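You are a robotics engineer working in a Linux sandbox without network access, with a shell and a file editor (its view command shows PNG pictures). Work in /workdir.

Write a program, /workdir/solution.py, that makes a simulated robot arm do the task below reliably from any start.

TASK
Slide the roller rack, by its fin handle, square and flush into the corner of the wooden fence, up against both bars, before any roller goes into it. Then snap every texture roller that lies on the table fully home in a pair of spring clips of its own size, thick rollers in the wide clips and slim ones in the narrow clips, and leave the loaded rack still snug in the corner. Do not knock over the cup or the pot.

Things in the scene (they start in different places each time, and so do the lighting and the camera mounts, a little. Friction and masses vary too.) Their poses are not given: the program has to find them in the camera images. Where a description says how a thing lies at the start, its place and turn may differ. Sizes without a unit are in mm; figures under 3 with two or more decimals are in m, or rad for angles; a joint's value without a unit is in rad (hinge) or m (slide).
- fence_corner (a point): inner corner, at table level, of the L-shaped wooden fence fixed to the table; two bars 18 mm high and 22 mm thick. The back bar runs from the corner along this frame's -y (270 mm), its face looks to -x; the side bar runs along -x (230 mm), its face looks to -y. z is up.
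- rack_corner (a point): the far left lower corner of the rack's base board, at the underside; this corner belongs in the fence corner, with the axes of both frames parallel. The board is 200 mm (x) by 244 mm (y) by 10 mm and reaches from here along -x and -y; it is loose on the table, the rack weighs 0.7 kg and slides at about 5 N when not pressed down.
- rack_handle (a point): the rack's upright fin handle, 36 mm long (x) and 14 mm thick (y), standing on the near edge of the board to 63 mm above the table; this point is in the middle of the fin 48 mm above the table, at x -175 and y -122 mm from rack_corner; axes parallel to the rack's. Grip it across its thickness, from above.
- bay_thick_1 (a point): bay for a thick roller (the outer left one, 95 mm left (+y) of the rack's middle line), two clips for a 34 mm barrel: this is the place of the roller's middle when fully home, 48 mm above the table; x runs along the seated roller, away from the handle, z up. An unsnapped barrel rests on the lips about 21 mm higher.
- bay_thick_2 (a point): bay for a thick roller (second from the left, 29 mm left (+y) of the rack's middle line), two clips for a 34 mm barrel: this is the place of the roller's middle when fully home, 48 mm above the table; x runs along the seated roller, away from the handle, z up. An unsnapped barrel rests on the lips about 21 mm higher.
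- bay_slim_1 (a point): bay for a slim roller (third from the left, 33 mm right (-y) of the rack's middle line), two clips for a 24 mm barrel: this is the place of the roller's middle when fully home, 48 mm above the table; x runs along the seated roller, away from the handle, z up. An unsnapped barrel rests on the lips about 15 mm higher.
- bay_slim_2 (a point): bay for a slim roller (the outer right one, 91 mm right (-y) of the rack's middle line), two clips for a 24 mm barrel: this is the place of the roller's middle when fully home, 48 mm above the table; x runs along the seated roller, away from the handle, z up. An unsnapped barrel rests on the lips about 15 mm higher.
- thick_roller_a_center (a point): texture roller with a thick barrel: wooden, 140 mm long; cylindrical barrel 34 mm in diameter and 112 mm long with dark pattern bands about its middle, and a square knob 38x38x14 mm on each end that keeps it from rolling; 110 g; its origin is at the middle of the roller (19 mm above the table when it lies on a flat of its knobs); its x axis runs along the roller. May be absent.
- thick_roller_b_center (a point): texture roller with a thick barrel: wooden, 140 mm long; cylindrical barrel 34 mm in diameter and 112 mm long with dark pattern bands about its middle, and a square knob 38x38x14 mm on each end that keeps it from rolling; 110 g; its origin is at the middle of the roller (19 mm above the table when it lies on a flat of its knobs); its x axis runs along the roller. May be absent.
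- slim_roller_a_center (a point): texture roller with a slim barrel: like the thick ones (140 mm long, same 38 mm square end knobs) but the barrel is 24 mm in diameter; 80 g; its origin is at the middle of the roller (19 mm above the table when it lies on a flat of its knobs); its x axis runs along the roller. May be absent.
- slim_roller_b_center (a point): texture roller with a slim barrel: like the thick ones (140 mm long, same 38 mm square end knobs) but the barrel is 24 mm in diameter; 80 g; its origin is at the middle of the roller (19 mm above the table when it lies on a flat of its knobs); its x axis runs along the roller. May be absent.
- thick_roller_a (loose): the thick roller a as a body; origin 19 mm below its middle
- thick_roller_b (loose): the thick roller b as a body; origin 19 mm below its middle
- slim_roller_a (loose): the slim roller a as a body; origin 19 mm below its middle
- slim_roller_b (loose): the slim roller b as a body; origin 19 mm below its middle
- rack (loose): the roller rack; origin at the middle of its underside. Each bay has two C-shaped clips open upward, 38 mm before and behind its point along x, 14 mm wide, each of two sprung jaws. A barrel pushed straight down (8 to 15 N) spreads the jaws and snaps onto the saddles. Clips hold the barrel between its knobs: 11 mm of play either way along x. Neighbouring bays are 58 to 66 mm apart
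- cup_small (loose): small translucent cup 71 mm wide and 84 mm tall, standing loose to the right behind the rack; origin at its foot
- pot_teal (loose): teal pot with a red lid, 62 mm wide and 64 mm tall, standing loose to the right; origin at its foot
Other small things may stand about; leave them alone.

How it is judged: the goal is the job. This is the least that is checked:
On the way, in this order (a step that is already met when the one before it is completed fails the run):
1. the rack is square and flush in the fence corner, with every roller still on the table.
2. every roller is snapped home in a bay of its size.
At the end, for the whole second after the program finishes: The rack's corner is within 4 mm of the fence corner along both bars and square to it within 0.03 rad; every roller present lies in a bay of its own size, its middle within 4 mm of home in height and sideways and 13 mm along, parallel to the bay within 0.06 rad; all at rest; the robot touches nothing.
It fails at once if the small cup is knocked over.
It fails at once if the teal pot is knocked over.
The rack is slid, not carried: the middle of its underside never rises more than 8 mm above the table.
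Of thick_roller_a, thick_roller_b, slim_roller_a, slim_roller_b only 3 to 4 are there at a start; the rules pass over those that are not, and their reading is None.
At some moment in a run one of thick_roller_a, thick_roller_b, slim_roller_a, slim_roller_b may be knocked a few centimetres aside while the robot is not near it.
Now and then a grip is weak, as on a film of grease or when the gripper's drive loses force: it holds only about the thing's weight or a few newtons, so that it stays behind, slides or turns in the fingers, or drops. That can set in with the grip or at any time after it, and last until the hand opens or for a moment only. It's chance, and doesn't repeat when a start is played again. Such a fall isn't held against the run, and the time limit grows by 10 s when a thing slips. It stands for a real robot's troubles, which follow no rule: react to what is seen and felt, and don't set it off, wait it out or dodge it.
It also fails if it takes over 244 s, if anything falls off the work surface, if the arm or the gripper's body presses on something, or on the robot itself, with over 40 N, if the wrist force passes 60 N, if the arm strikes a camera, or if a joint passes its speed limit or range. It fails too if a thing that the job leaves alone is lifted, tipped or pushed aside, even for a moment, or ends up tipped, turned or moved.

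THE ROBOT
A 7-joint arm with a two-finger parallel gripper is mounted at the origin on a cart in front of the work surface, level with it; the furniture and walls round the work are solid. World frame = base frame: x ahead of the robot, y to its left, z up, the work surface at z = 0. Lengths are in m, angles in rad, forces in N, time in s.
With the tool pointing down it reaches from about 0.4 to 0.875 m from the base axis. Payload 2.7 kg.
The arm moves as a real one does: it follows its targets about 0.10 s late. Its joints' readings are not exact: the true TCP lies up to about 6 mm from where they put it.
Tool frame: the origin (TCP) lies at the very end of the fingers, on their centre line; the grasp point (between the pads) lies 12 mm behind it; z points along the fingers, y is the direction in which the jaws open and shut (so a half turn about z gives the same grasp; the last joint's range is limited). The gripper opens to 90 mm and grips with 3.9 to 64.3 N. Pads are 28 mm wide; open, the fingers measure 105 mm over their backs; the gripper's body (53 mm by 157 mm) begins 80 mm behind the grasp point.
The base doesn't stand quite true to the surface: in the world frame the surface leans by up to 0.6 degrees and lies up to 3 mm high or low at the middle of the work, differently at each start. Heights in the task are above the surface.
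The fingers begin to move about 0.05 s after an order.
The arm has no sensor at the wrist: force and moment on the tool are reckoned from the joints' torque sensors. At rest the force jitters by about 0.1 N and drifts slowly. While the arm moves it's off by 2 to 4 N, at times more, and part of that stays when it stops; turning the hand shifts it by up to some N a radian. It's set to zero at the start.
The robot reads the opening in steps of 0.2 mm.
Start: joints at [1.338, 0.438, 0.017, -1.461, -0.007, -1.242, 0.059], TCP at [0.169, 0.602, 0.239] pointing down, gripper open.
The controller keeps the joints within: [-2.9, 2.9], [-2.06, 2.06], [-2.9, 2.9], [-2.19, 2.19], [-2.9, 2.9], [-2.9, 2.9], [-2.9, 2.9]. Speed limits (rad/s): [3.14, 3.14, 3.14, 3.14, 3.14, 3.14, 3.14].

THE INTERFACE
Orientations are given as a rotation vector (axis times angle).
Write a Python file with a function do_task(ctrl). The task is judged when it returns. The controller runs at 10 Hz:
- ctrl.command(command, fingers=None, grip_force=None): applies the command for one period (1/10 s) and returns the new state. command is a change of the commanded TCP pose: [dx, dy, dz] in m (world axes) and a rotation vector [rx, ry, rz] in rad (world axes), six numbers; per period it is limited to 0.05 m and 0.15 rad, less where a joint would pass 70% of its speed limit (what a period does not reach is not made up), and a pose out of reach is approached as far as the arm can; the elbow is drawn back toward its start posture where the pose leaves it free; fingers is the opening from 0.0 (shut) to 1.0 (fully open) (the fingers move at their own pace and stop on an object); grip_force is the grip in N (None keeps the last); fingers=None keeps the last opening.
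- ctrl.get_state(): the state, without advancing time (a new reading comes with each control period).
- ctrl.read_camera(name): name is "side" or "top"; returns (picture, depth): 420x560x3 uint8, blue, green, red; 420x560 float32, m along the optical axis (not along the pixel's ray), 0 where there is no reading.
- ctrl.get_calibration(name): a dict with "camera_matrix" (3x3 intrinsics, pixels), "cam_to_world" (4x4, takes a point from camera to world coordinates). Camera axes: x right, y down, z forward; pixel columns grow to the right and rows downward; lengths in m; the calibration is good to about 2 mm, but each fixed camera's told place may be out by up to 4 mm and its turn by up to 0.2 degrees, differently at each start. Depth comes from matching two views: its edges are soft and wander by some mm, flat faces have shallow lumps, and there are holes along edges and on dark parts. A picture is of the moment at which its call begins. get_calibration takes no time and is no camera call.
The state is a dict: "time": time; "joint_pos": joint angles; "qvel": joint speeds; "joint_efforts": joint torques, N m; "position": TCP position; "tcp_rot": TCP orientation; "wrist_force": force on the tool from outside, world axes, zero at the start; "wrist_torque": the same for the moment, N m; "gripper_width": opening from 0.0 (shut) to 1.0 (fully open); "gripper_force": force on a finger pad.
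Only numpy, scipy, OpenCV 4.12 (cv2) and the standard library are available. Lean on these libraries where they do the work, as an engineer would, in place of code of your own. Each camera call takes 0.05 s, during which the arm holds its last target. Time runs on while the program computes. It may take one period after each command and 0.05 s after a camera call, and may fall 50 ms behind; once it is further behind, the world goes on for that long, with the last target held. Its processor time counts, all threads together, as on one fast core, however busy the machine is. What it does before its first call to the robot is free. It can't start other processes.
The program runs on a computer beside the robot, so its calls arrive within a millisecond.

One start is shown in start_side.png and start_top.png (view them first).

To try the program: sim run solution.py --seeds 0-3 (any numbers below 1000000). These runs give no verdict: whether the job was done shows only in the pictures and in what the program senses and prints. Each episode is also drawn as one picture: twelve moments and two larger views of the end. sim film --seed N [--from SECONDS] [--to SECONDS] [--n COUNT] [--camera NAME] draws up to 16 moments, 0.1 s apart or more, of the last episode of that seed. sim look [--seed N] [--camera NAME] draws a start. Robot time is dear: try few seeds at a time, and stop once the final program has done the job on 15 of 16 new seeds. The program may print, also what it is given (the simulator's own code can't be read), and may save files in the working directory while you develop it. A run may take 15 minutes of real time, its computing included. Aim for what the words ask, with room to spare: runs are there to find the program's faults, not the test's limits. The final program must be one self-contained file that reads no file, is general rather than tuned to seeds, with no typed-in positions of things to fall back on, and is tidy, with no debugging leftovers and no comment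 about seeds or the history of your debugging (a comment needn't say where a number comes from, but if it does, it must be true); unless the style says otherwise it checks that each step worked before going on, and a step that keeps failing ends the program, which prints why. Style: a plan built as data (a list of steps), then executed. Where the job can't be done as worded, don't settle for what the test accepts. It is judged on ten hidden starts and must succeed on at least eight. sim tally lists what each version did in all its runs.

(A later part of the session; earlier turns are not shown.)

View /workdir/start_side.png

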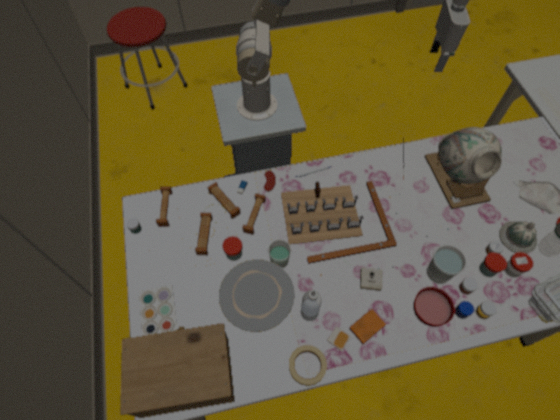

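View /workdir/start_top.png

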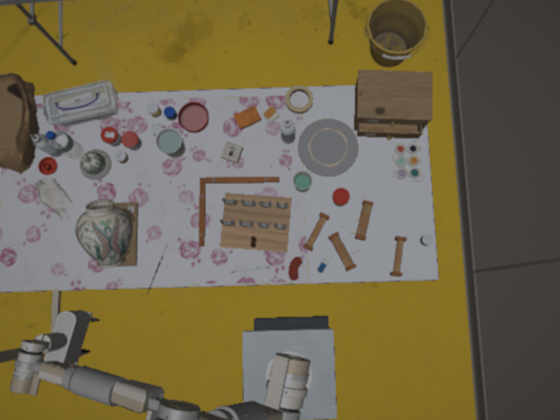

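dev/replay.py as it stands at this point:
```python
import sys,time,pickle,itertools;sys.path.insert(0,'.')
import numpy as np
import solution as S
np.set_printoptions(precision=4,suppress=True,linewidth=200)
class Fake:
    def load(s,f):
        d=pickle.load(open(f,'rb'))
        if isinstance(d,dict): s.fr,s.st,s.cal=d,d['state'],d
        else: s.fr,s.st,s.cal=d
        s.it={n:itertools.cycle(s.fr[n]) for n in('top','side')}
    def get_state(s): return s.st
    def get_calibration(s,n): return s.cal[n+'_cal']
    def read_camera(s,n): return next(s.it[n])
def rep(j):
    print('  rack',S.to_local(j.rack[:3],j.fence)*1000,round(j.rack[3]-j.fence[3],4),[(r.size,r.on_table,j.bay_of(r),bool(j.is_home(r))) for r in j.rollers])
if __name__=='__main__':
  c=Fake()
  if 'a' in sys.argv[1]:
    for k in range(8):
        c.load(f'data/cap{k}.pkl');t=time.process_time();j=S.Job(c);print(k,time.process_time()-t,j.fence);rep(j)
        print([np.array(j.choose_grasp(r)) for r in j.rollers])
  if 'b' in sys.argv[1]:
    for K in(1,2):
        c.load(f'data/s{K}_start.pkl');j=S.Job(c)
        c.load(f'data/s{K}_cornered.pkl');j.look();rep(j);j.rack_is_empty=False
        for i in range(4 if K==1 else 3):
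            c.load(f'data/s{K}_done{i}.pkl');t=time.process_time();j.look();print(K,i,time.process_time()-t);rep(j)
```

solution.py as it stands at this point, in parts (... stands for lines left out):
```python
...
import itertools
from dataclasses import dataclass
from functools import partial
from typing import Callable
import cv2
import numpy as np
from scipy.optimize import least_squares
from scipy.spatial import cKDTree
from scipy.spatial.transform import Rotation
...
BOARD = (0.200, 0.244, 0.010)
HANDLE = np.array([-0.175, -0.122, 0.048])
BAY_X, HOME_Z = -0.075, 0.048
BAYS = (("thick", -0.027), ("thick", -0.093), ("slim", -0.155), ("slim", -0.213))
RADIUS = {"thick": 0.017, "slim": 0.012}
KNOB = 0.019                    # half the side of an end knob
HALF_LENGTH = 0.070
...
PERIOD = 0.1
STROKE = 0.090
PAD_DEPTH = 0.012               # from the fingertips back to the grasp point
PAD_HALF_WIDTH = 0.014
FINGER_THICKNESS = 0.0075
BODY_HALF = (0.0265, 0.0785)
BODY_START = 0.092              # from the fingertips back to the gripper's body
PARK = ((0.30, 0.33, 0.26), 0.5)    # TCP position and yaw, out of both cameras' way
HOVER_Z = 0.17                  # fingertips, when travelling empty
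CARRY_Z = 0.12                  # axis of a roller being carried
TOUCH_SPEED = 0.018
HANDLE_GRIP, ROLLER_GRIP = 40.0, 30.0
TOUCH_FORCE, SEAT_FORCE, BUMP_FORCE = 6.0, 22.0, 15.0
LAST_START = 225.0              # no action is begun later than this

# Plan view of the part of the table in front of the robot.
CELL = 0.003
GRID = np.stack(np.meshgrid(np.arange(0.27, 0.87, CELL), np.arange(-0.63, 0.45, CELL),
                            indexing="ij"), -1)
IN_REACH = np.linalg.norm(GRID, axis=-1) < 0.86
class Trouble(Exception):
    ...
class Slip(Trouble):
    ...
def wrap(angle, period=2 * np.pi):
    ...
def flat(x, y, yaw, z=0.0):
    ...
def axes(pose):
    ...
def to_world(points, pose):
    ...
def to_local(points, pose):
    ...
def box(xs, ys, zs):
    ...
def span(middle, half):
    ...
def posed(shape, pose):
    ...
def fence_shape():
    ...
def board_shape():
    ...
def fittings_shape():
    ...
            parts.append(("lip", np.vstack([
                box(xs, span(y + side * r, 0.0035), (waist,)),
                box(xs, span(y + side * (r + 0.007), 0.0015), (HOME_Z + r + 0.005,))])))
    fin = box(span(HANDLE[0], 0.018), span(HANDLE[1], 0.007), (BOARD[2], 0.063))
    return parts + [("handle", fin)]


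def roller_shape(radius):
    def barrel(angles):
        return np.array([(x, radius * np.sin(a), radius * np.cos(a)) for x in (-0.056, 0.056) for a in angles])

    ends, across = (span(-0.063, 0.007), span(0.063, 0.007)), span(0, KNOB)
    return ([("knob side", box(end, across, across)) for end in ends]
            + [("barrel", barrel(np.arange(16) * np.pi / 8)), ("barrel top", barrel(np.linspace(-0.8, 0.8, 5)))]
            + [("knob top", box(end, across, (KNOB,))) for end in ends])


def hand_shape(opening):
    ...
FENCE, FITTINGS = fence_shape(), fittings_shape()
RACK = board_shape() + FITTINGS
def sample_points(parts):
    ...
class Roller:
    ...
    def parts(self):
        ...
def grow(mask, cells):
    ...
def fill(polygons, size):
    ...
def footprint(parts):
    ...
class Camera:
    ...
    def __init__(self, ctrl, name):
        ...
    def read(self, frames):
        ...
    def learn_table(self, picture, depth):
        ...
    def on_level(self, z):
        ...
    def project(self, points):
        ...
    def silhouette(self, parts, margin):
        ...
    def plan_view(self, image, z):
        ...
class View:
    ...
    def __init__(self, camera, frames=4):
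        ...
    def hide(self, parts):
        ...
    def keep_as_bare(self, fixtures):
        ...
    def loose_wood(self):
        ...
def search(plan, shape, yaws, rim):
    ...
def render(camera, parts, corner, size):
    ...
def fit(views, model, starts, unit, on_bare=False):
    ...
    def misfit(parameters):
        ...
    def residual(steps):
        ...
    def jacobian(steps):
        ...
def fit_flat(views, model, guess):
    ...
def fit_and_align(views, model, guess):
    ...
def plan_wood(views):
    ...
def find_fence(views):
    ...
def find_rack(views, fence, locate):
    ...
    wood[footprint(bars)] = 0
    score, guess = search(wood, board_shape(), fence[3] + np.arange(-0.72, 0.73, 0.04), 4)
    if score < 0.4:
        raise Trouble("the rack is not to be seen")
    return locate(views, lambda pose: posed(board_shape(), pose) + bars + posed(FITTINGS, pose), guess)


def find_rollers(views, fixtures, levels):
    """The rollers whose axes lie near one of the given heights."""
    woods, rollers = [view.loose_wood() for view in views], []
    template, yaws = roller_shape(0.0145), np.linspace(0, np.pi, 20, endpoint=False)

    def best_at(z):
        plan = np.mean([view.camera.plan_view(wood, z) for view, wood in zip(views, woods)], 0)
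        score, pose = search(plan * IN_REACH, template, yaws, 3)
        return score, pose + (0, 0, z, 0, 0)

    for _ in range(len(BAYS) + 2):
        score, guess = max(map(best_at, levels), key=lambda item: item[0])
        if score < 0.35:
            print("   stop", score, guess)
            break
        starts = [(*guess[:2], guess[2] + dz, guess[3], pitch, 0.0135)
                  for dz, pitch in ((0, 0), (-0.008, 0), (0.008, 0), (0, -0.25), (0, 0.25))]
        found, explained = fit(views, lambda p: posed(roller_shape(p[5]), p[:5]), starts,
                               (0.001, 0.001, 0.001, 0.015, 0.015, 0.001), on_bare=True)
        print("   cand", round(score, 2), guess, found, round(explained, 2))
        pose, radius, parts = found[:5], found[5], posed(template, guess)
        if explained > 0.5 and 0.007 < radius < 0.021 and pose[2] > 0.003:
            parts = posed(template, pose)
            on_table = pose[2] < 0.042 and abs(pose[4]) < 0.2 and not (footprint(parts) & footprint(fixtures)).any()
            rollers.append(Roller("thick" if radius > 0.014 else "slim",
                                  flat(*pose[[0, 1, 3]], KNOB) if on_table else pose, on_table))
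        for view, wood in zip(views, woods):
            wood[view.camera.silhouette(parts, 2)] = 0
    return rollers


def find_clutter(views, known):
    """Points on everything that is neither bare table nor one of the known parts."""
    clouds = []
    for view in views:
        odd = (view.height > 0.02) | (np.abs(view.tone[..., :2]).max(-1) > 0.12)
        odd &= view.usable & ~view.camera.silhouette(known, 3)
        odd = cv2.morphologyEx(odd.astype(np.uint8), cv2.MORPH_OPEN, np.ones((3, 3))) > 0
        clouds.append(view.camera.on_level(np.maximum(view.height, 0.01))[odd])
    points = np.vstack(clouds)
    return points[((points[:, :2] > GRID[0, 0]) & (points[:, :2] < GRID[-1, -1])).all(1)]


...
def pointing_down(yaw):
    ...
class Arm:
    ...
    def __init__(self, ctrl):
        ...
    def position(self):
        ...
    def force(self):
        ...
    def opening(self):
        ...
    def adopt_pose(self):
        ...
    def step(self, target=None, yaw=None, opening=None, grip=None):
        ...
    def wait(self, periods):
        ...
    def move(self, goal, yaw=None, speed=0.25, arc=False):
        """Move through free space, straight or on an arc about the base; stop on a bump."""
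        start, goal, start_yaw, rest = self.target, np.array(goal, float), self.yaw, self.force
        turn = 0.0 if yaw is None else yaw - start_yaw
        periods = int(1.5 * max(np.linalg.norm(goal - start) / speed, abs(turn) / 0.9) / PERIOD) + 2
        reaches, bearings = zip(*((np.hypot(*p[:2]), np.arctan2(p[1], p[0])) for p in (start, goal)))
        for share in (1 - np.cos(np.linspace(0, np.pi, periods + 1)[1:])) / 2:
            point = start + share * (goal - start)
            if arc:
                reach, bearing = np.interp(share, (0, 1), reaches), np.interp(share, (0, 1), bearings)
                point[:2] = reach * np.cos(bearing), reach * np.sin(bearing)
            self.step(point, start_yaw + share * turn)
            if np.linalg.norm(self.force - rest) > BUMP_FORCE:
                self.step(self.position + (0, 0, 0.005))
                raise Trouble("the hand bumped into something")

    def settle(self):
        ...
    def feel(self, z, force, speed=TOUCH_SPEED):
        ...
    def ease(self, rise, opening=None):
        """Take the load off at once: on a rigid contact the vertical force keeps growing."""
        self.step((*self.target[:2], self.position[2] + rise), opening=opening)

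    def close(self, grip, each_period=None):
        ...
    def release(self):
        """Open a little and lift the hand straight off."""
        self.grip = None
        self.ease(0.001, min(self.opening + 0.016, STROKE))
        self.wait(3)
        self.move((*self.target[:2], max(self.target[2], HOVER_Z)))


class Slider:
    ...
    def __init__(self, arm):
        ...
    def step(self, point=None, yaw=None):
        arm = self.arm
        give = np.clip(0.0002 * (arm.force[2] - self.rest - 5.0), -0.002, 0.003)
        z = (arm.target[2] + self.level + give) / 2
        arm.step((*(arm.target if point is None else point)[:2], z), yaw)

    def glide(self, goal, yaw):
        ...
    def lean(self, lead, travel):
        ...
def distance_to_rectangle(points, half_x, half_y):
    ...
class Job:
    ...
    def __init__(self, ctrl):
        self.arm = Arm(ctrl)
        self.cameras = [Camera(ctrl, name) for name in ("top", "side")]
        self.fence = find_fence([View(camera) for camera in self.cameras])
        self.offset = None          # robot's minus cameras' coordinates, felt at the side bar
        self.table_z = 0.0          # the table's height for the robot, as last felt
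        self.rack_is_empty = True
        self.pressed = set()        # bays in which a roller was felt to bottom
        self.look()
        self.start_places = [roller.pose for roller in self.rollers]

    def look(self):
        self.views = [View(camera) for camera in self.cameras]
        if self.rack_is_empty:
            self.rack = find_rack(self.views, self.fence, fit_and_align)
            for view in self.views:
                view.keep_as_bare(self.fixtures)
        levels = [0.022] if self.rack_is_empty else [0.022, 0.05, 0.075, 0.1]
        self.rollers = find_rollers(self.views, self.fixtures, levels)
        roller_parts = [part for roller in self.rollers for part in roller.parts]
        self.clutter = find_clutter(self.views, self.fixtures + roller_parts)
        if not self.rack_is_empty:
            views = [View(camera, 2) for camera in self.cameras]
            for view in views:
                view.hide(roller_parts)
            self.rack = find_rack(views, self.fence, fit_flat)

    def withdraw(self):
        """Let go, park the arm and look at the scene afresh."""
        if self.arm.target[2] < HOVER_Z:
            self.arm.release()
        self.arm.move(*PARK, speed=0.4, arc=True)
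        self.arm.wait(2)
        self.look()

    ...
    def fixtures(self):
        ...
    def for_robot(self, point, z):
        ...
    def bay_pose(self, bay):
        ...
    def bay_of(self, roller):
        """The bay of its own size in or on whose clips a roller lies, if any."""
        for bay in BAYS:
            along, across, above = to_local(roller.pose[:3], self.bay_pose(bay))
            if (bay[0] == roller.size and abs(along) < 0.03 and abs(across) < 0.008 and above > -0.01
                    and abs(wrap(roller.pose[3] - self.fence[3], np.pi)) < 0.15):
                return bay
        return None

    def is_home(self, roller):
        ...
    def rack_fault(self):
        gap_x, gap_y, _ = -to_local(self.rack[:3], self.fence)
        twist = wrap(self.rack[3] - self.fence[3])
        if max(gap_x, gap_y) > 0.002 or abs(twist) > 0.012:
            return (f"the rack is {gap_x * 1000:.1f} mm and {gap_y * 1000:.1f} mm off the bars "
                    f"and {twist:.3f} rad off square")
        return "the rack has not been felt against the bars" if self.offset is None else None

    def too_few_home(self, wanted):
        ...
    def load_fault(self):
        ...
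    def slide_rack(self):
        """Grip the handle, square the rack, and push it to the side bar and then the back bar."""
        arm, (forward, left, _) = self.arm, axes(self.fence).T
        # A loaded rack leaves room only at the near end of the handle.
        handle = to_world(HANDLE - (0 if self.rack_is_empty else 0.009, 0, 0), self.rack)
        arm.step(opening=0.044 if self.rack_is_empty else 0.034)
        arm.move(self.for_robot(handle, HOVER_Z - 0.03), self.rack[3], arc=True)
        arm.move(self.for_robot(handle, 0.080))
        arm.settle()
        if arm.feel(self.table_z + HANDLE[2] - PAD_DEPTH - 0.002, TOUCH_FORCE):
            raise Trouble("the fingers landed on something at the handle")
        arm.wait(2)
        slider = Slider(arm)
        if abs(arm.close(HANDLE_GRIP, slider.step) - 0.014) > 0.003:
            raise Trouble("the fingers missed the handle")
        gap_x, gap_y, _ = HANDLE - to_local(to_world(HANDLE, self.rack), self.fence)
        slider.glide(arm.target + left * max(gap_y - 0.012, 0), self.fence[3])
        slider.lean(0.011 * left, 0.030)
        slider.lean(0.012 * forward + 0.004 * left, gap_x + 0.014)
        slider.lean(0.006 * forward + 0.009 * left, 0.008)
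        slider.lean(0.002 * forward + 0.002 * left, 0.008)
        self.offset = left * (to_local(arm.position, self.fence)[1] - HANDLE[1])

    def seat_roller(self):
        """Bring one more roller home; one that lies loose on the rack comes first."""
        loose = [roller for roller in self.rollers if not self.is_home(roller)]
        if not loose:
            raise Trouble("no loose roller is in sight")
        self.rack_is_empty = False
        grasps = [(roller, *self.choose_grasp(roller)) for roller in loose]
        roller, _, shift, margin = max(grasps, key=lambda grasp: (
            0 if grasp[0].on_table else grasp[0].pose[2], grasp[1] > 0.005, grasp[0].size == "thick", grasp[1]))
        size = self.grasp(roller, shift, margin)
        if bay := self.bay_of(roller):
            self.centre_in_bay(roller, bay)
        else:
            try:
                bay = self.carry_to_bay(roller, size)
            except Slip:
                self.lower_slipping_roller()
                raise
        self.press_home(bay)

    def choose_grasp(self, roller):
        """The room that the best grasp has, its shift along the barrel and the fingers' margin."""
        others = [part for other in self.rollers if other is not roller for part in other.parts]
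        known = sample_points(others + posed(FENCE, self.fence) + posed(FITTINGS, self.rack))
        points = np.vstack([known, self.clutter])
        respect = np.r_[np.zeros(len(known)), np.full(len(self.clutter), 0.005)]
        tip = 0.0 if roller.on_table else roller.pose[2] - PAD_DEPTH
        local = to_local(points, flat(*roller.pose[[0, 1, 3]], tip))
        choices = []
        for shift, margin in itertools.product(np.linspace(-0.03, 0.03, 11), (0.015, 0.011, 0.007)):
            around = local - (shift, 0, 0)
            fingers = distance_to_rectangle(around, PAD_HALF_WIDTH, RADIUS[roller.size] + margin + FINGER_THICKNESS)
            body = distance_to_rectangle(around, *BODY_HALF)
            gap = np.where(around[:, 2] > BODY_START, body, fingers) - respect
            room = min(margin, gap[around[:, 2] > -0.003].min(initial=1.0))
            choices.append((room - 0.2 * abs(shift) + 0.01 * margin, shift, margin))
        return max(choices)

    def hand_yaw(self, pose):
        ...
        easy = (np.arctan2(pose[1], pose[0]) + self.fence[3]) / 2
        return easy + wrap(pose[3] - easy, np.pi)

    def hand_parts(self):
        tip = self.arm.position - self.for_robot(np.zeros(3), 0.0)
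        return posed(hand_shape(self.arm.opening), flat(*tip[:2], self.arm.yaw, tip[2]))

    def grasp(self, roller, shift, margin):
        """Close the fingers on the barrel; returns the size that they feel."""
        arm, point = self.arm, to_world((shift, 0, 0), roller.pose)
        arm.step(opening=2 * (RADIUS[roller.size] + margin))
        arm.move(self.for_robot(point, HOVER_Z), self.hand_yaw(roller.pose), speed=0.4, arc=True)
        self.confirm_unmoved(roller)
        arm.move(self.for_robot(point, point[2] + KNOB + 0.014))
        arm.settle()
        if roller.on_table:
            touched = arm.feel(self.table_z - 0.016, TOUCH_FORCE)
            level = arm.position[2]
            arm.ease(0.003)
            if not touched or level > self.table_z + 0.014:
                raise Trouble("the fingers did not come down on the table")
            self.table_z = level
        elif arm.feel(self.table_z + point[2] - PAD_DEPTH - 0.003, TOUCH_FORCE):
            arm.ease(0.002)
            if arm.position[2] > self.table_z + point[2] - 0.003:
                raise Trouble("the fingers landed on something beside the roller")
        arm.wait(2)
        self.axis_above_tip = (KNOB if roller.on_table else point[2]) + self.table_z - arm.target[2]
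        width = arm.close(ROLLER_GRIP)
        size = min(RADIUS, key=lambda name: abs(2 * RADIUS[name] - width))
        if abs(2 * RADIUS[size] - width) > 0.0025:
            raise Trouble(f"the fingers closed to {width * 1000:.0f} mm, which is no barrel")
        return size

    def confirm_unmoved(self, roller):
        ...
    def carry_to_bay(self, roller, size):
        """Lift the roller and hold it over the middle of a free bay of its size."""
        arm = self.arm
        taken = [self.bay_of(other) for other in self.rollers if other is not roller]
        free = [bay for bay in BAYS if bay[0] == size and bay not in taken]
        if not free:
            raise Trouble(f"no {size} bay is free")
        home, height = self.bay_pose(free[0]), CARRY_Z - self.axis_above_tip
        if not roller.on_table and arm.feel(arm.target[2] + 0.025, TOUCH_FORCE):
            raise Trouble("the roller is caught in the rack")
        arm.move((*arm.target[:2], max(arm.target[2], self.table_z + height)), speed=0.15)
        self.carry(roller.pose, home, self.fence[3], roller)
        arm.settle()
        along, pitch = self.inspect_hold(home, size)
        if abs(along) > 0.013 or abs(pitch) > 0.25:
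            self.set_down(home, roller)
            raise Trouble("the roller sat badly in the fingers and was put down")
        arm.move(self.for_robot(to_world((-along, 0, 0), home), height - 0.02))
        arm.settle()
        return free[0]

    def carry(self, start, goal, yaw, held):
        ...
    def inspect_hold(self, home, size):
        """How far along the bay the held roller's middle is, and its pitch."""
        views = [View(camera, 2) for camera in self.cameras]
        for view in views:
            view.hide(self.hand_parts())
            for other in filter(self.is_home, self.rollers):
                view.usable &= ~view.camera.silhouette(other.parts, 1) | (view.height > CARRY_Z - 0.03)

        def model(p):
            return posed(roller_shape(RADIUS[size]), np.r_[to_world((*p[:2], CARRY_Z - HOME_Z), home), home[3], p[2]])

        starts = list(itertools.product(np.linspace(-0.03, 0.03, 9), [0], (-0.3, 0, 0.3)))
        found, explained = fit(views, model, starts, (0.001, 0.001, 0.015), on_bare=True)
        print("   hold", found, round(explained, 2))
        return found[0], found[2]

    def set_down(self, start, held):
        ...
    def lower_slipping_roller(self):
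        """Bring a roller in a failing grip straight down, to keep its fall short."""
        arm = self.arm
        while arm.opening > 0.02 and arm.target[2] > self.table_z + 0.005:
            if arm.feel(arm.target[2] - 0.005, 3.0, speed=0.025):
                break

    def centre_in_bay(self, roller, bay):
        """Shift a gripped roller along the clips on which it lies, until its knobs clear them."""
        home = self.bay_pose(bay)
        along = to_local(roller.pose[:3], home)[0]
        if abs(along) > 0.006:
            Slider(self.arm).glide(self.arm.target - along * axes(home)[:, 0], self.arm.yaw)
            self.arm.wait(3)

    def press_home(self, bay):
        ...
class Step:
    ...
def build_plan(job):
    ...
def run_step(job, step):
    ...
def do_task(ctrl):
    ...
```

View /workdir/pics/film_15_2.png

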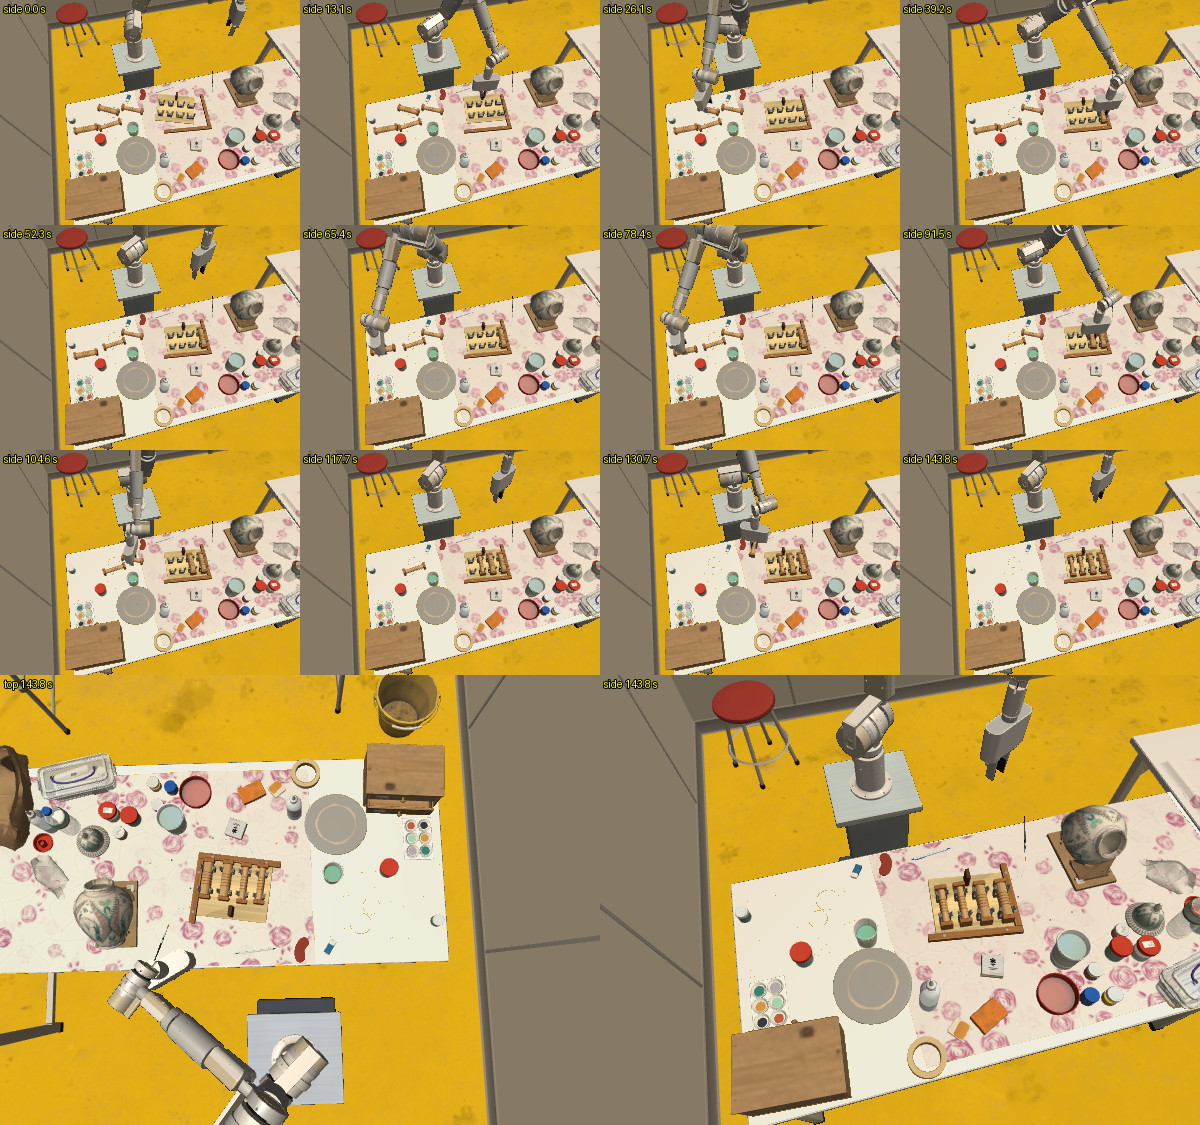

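```bash
cd /workdir; python3 - <<'E'
s=open('solution.py').read()
def rep(a,b):
    global s
    assert s.count(a)==1,a
    s=s.replace(a,b)
# size from the plain model, height from the shaded one
rep('''def roller_shape(radius):
''','''def roller_shape(radius, shaded=False):
''')
rep('''[("barrel", barrel(np.arange(16) * np.pi / 8)), ("barrel top", barrel(np.linspace(-0.8, 0.8, 5)))]''','''[("barrel", barrel(np.arange(16) * np.pi / 8))]
            + ([("lit side", barrel(np.linspace(-0.8, 0.8, 5)))] if shaded else [])''')
a=s.index("def find_rollers");b=s.index("def find_clutter")
s=s[:a]+'''def fit_roller(views, guess, fixtures):
    """The roller near a guessed pose, or None if what lies there is no roller."""
    unit = (0.001, 0.001, 0.001, 0.015, 0.015)
    starts = [np.r_[guess + (0, 0, dz, 0, pitch), 0.0135]
              for dz, pitch in ((0, 0), (-0.008, 0), (0.008, 0), (0, -0.25), (0, 0.25))]
    found, explained = fit(views, lambda p: posed(roller_shape(p[5]), p[:5]), starts, (*unit, 0.001), True)
    print("   cand", guess, found, round(explained, 2))
    pose, radius = found[:5], found[5]
    if explained < 0.5 or not 0.008 < radius < 0.020 or pose[2] < 0.003:
        return None
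    size = "thick" if radius > 0.013 else "slim"
    shape = roller_shape(RADIUS[size], shaded=True)
    if pose[2] < 0.042 and abs(pose[4]) < 0.2 and not (footprint(posed(shape, pose)) & footprint(fixtures)).any():
        return Roller(size, flat(*pose[[0, 1, 3]], KNOB), True)
    return Roller(size, fit(views, partial(posed, shape), [pose], unit, True)[0], False)


def find_rollers(views, fixtures, levels):
    """The rollers whose axes lie near one of the given heights."""
    woods, rollers = [view.loose_wood() for view in views], []
    template, yaws = roller_shape(0.0145), np.linspace(0, np.pi, 20, endpoint=False)

    def best_at(z):
        plan = np.mean([view.camera.plan_view(wood * (view.height > z - 0.045), z)
                        for view, wood in zip(views, woods)], 0) * IN_REACH
        if np.count_nonzero(plan > 0.6) < 100:
            return 0.0, None
        score, pose = search(plan, template, yaws, 3)
        return score, pose + (0, 0, z, 0, 0)

    for _ in range(len(BAYS) + 2):
        score, guess = max(map(best_at, levels), key=lambda item: item[0])
        if score < 0.38:
            break
        roller = fit_roller(views, guess, fixtures)
        if roller:
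            rollers.append(roller)
        for view, wood in zip(views, woods):
            wood[view.camera.silhouette(roller.parts if roller else posed(template, guess), 2)] = 0
    return rollers


'''+s[b:]
rep("posed(roller_shape(RADIUS[size]), np.r_[to_world((*p[:2], CARRY_Z - HOME_Z), home), home[3], p[2]])","posed(shape, np.r_[to_world((*p[:2], CARRY_Z - HOME_Z), home), home[3], p[2]])")
rep('''        def model(p):''','''        shape = roller_shape(RADIUS[size], shaded=True)

        def model(p):''')
rep('''            views = [View(camera, 2) for camera in self.cameras]
            for view in views:
                view.hide(roller_parts)
            self.rack = find_rack(views, self.fence, fit_flat)''','''            for view in self.views:
                view.hide(roller_parts)
            self.rack = find_rack(self.views, self.fence, fit_flat)
            print("   seen", [(r.size, (to_local(r.pose[:3], self.fence) * 1000).round(1), round(r.pose[4], 2)) for r in self.rollers if not r.on_table])
        print("   rack", (to_local(self.rack[:3], self.fence) * 1000).round(1), round(self.rack[3] - self.fence[3], 4), self.offset)''')
# contact handling
rep("TOUCH_FORCE, SEAT_FORCE, BUMP_FORCE = 6.0, 22.0, 15.0","TOUCH_FORCE, SEAT_FORCE, BUMP_FORCE = 6.0, 22.0, 18.0")
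rep("start, goal, start_yaw, rest = self.target, np.array(goal, float), self.yaw, self.force","start, goal, start_yaw = self.target, np.array(goal, float), self.yaw\n        limit = max(BUMP_FORCE, np.linalg.norm(self.force) + 8.0)")
rep("np.linalg.norm(self.force - rest) > BUMP_FORCE","np.linalg.norm(self.force) > limit")
rep("self.position[2] + rise), opening","max(self.target[2], self.position[2] + rise)), opening")
rep("self.ease(0.001, min(","self.ease(0.003, min(")
rep('''            arm.ease(0.003)
''','''            arm.ease(0.0055)
''')
rep('''            arm.ease(0.002)
''','''            arm.ease(0.004)
''')
rep('''        arm.wait(2)
        self.axis_above_tip''','''        arm.wait(4)
        self.axis_above_tip''')
rep("slider.lean(0.011 * left, 0.030)","slider.lean(0.010 * left, 0.030)")
rep("slider.lean(0.012 * forward + 0.004 * left,","slider.lean(0.013 * forward + 0.003 * left,")
rep('''        arm = self.arm
        while arm.opening''','''        arm = self.arm
        arm.wait(2)
        while arm.opening''')
rep("0.005, 3.0, speed=0.025","0.005, 5.0, speed=0.025")
# rack check against the pose in which it was felt flush
rep('''        gap_x, gap_y, _ = -to_local(self.rack[:3], self.fence)
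        twist = wrap(self.rack[3] - self.fence[3])''','''        gap_x, gap_y, _ = -to_local(self.rack[:3], self.flush)
        twist = wrap(self.rack[3] - self.flush[3])''')
rep("max(gap_x, gap_y) > 0.002 or","max(gap_x, gap_y) > 0.0015 or")
rep('''        self.rack_is_empty = False
''','''        if self.rack_is_empty:
            self.rack_is_empty, self.flush = False, self.rack
''')
rep('''        self.offset = None  ''','''        self.flush = self.fence     # the rack's pose, as seen, when it is against both bars
        self.offset = None  ''')
# grasp given as a point; in a bay, halfway between the roller's and the bay's middle
rep("roller, _, shift, margin = max(","roller, _, point, margin = max(")
rep("self.grasp(roller, shift, margin)","self.grasp(roller, point, margin)")
rep('''        """The room that the best grasp has, its shift along the barrel and the fingers' margin."""
''','''        """The room that the best grasp has, its point on the barrel and the fingers' margin."""
        if bay := self.bay_of(roller):
            return 0.010, to_world((to_local(self.bay_pose(bay)[:3], roller.pose)[0] / 2, 0, 0), roller.pose), 0.010
''')
rep('''        return max(choices)
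''','''        room, shift, margin = max(choices)
        return room, to_world((shift, 0, 0), roller.pose), margin
''')
rep("def grasp(self, roller, shift, margin):","def grasp(self, roller, point, margin):")
rep("arm, point = self.arm, to_world((shift, 0, 0), roller.pose)","arm = self.arm")
rep("abs(along) < 0.03 and","abs(along) < 0.04 and")
rep("self.arm.target - along * axes","self.arm.target - np.clip(along, -0.03, 0.03) * axes")
rep('''        return found[0], found[2]''','''        return found[0] if explained > 0.35 and abs(found[0]) < 0.013 and abs(found[2]) < 0.25 else None''')
rep('''        along, pitch = self.inspect_hold(home, size)
        if abs(along) > 0.013 or abs(pitch) > 0.25:''','''        along = self.inspect_hold(home, size)
        if along is None:''')
rep('''"""How far along the bay the held roller's middle is, and its pitch."""''','''"""How far along the bay the held roller's middle is; None if it is askew or far off."""''')
open('solution.py','w').write(s)
E
python3 dev/replay.py b | grep -e seen -e '^[12] '; cat solution.py dev/tap.py > dev/run.py; sim run dev/run.py --seeds 3-6 | grep -v -e '^       cand'
```

```text
   seen [('slim', array([-70.1, -25.4,  45.9]), np.float64(-0.02))]
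1 0 3.1462979680000007
   seen [('slim', array([-70.1, -25.3,  45.8]), np.float64(-0.02)), ('slim', array([-106.8, -211.7,   60.1]), np.float64(-0.45))]
1 1 3.850871284
   seen [('thick', array([ -87.2, -153.8,   73.4]), np.float64(-0.07)), ('slim', array([-70.1, -25.3,  45.8]), np.float64(-0.02)), ('slim', array([-102.8, -211.9,   61.8]), np.float64(-0.41))]
1 2 3.798787245999998
   seen [('slim', array([-70.1, -25.4,  45.8]), np.float64(-0.02)), ('thick', array([-102.2, -211.3,   65.5]), np.float64(-0.44)), ('thick', array([ -87.4, -153.9,   73.9]), np.float64(-0.07))]
1 3 3.4497111439999983
   seen [('thick', array([-77.9, -25.9,  52.9]), np.float64(0.01))]
2 0 2.597961901999998
   seen [('thick', array([-78.7, -92.2,  70.9]), np.float64(0.02)), ('thick', array([-77.9, -25.9,  52.9]), np.float64(0.01))]
2 1 2.928187289000004
   seen [('thick', array([-78.7, -92.3,  71. ]), np.float64(0.02)), ('thick', array([-77.9, -25.9,  52.9]), np.float64(0.01))]
2 2 3.0818117439999995
seed 3: ran (88.16 s, 7.36 s of it while the program computed)
  peaks (forces smoothed over 0.04 s; joint_speed as a share of its limit): {'wrist_N': 36.48, 'joint_speed': 0.43}
  printed:
    key 280452
       rack [-58.  -44.7   0. ] 0.0917 None
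      0.0 s  slide the rack into the corner: the rack is 58.0 mm and 44.7 mm off the bars and 0.092 rad off square
       rack [-0.3  1.5  0. ] 0.0009 [0.0007 0.0064 0.    ]
     20.9 s  seat roller 1 of 3: 0 of the 3 rollers in sight are home
       changed 0
       hold [0.0002 0.001  0.0712] 0.9
       seen [('thick', array([-74.2, -25.8,  52.3]), np.float64(0.03))]
       rack [-0.2  1.4  0. ] 0.0002 [0.0007 0.0064 0.    ]
     43.4 s  seat roller 2 of 3: 1 of the 3 rollers in sight are home
       changed 0
       hold [-0.0023  0.0039 -0.0402] 0.89
       seen [('slim', array([ -76.5, -154. ,   52.4]), np.float64(0.03)), ('thick', array([-74.2, -25.8,  52.1]), np.float64(0.04))]
       rack [-0.1  1.4  0. ] 0.0005 [0.0007 0.0064 0.    ]
     63.2 s  seat roller 3 of 3: 2 of the 3 rollers in sight are home
       changed 0
       hold [-0.0056  0.0025  0.0316] 0.91
       seen [('slim', array([ -76.5, -153.9,   52.1]), np.float64(0.03)), ('thick', array([-74.2, -25.8,  52.3]), np.float64(0.03)), ('slim', array([ -72.5, -211.5,   52.6]), np.float64(0.04))]
       rack [-0.   1.5  0. ] 0.0019 [0.0007 0.0064 0.    ]
    Done: the rack is in the corner and 3 rollers are home.
    end 84.9
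seed 4: ran (135.15 s, 14.25 s of it while the program computed)
  peaks (forces smoothed over 0.04 s; joint_speed as a share of its limit): {'wrist_N': 34.09, 'joint_speed': 0.22}
  printed:
    key 311113
       rack [-30.5 -72.6   0. ] -0.1374 None
      0.0 s  slide the rack into the corner: the rack is 30.5 mm and 72.6 mm off the bars and -0.137 rad off square
       rack [-0.3  1.2  0. ] 0.0004 [-0.0001  0.0028  0.    ]
     22.3 s  seat roller 1 of 4: 0 of the 4 rollers in sight are home
       changed 0
     38.2 s    the grip gave way
       seen [('thick', array([-223.7, -191.1,   31.2]), np.float64(0.13))]
       rack [-0.3  1.2  0. ] -0.0 [-0.0001  0.0028  0.    ]
     41.1 s  seat roller 1 of 4: 0 of the 4 rollers in sight are home
       changed 0
       hold [-0.0021  0.0004  0.0326] 0.91
       seen [('thick', array([-72.9, -25.5,  52.2]), np.float64(-0.02))]
       rack [-0.2  1.2  0. ] 0.0001 [-0.0001  0.0028  0.    ]
     60.2 s  seat roller 2 of 4: 1 of the 4 rollers in sight are home
       changed 8
       hold [ 0.0012  0.0026 -0.0198] 0.93
       seen [('thick', array([-73.7, -91.9,  52.9]), np.float64(-0.03)), ('thick', array([-72.9, -25.6,  52.5]), np.float64(-0.02))]
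       rack [0.1 1.2 0. ] -0.0009 [-0.0001  0.0028  0.    ]
     83.2 s  seat roller 3 of 4: 2 of the 4 rollers in sight are home
       changed 0
       hold [ 0.0038  0.0026 -0.0631] 0.91
       seen [('thick', array([-73.7, -91.9,  53. ]), np.float64(-0.03)), ('slim', array([ -77.6, -153.9,   50.5]), np.float64(0.0)), ('thick', array([-72.9, -25.6,  52.3]), np.float64(-0.02))]
       rack [0.2 1.2 0. ] -0.0006 [-0.0001  0.0028  0.    ]
    106.6 s  seat roller 4 of 4: 3 of the 4 rollers in sight are home
       changed 0
       hold [-0.0037  0.0006  0.0902] 0.87
       seen [('slim', array([ -71.4, -211.7,   50.8]), np.float64(-0.01)), ('thick', array([-73.6, -92.1,  53.7]), np.float64(-0.03)), ('slim', array([ -77.6, -153.9,   50.5]), np.float64(0.0)), ('thick', array([-72.9, -25.6,  52.4]), np.float64(-0.02))]
       rack [0.6 1.3 0. ] 0.0001 [-0.0001  0.0028  0.    ]
    Done: the rack is in the corner and 4 rollers are home.
    end 130.7
seed 5: ran (179.87 s, 20.07 s of it while the program computed)
  peaks (forces smoothed over 0.04 s; joint_speed as a share of its limit): {'wrist_N': 47.57, 'joint_speed': 0.27}
  printed:
    key 273448
       rack [  -9.3 -101.7    0. ] -0.2492 None
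      0.0 s  slide the rack into the corner: the rack is 9.3 mm and 101.7 mm off the bars and -0.249 rad off square
       rack [-0.4  1.1  0. ] 0.0005 [0.     0.0022 0.    ]
     21.5 s  seat roller 1 of 4: 0 of the 4 rollers in sight are home
       changed 0
       hold [0.0022 0.0001 0.0984] 0.88
       seen [('thick', array([-73.3, -25.5,  51.7]), np.float64(-0.04))]
       rack [-0.4  1.1  0. ] 0.0009 [0.     0.0022 0.    ]
     43.6 s  seat roller 2 of 4: 1 of the 4 rollers in sight are home
       changed 0
       hold [0.0027 0.0025 0.0277] 0.88
       seen [('thick', array([-74.9, -92.1,  51.3]), np.float64(-0.05)), ('thick', array([-73.3, -25.5,  52. ]), np.float64(-0.04))]
       rack [0.2 1.  0. ] -0.0012 [0.     0.0022 0.    ]
     69.2 s  seat roller 3 of 4: 2 of the 4 rollers in sight are home
       changed 0
       hold [0.003  0.0039 0.0509] 0.82
       seen [('thick', array([-74.9, -92.2,  51.3]), np.float64(-0.05)), ('thick', array([-73.3, -25.5,  52.1]), np.float64(-0.04)), ('slim', array([ -74.8, -154.2,   49.4]), np.float64(-0.03))]
       rack [0.5 1.1 0. ] -0.0009 [0.     0.0022 0.    ]
     91.0 s  seat roller 4 of 4: 3 of the 4 rollers in sight are home
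       changed 0
     97.9 s    the hand bumped into something
       seen [('thick', array([-74.9, -92.2,  51.4]), np.float64(-0.05)), ('thick', array([-73.3, -25.6,  52.3]), np.float64(-0.04)), ('slim', array([ -74.8, -154.2,   49.4]), np.float64(-0.03))]
       rack [0.5 1.1 0. ] -0.0008 [0.     0.0022 0.    ]
    102.2 s  seat roller 4 of 4: 3 of the 4 rollers in sight are home
       changed 0
    108.9 s    the hand bumped into something
       seen [('thick', array([-74.8, -92.1,  51.3]), np.float64(-0.04)), ('slim', array([ -74.8, -154.2,   49.3]), np.float64(-0.03)), ('thick', array([-73.3, -25.6,  51.9]), np.float64(-0.04))]
       rack [0.5 1.1 0. ] -0.001 [0.     0.0022 0.    ]
    113.2 s  seat roller 4 of 4: 3 of the 4 rollers in sight are home
       changed 0
    119.9 s    the hand bumped into something
       seen [('thick', array([-74.9, -92.2,  51.5]), np.float64(-0.05)), ('thick', array([-73.4, -25.5,  51.8]), np.float64(-0.04)), ('slim', array([ -74.9, -154.2,   49.2]), np.float64(-0.03))]
       rack [0.5 1.1 0. ] -0.0009 [0.     0.0022 0.    ]
    124.2 s  seat roller 4 of 4: 3 of the 4 rollers in sight are home
       changed 0
       hold [0.0299 0.0047 0.1069] 0.88
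    148.3 s    the roller sat badly in the fingers and was put down
       seen [('thick', array([-74.9, -92.1,  51.3]), np.float64(-0.05)), ('thick', array([-73.3, -25.4,  51.8]), np.float64(-0.04)), ('slim', array([ -74.8, -154.2,   49.4]), np.float64(-0.03))]
       rack [0.4 1.1 0. ] -0.0007 [0.     0.0022 0.    ]
    152.6 s  seat roller 4 of 4: 3 of the 4 rollers in sight are home
       changed 0
       hold [0.0019 0.0023 0.0837] 0.82
       seen [('slim', array([ -74.9, -212.1,   48.4]), np.float64(-0.02)), ('slim', array([ -74.8, -154.2,   49.4]), np.float64(-0.03)), ('thick', array([-73.3, -25.6,  52.2]), np.float64(-0.04)), ('thick', array([-74.9, -92.1,  51.3]), np.float64(-0.05))]
       rack [1.  2.1 0. ] 0.0045 [0.     0.0022 0.    ]
    Done: the rack is in the corner and 4 rollers are home.
    end 175.9
seed 6: ran (102.17 s, 8.47 s of it while the program computed)
  peaks (forces smoothed over 0.04 s; joint_speed as a share of its limit): {'wrist_N': 33.21, 'joint_speed': 0.41}
  printed:
    key 295137
       rack [-26.1 -66.3   0. ] -0.0851 None
      0.0 s  slide the rack into the corner: the rack is 26.1 mm and 66.3 mm off the bars and -0.085 rad off square
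       rack [-0.4  1.2  0. ] 0.0005 [0.     0.0007 0.    ]
     19.7 s  seat roller 1 of 3: 0 of the 3 rollers in sight are home
       changed 0
     30.3 s    the grip gave way
       seen []
       rack [-0.4  1.2  0. ] 0.0002 [0.     0.0007 0.    ]
     34.0 s  seat roller 1 of 3: 0 of the 3 rollers in sight are home
       changed 0
       hold [-0.0015  0.0011  0.0648] 0.92
       seen [('thick', array([-72.7, -26.2,  50.3]), np.float64(0.02))]
       rack [-0.1  1.1  0. ] -0.0008 [0.     0.0007 0.    ]
     56.5 s  seat roller 2 of 3: 1 of the 3 rollers in sight are home
       changed 0
       hold [-0.002   0.0038 -0.0278] 0.88
       seen [('thick', array([-72.7, -26.1,  50.2]), np.float64(0.02)), ('slim', array([ -74.8, -153.9,   50.5]), np.float64(0.01))]
       rack [-0.  1.  0.] -0.0007 [0.     0.0007 0.    ]
     77.0 s  seat roller 3 of 3: 2 of the 3 rollers in sight are home
       changed 0
       hold [0.0008 0.0031 0.0665] 0.9
       seen [('thick', array([-72.6, -26.2,  50.3]), np.float64(0.02)), ('slim', array([ -74.2, -212. ,   51. ]), np.float64(0.02)), ('slim', array([ -74.8, -153.9,   50.5]), np.float64(0.01))]
       rack [0.  1.1 0. ] 0.0002 [0.     0.0007 0.    ]
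    Done: the rack is in the corner and 3 rollers are home.
    end 98.9
seed 3 drawn, picture: /workdir/pics/film_19_3.png
seed 4 drawn, picture: /workdir/pics/film_19_4.png
seed 5 drawn, picture: /workdir/pics/film_19_5.png
seed 6 drawn, picture: /workdir/pics/film_19_6.png
4 run
```

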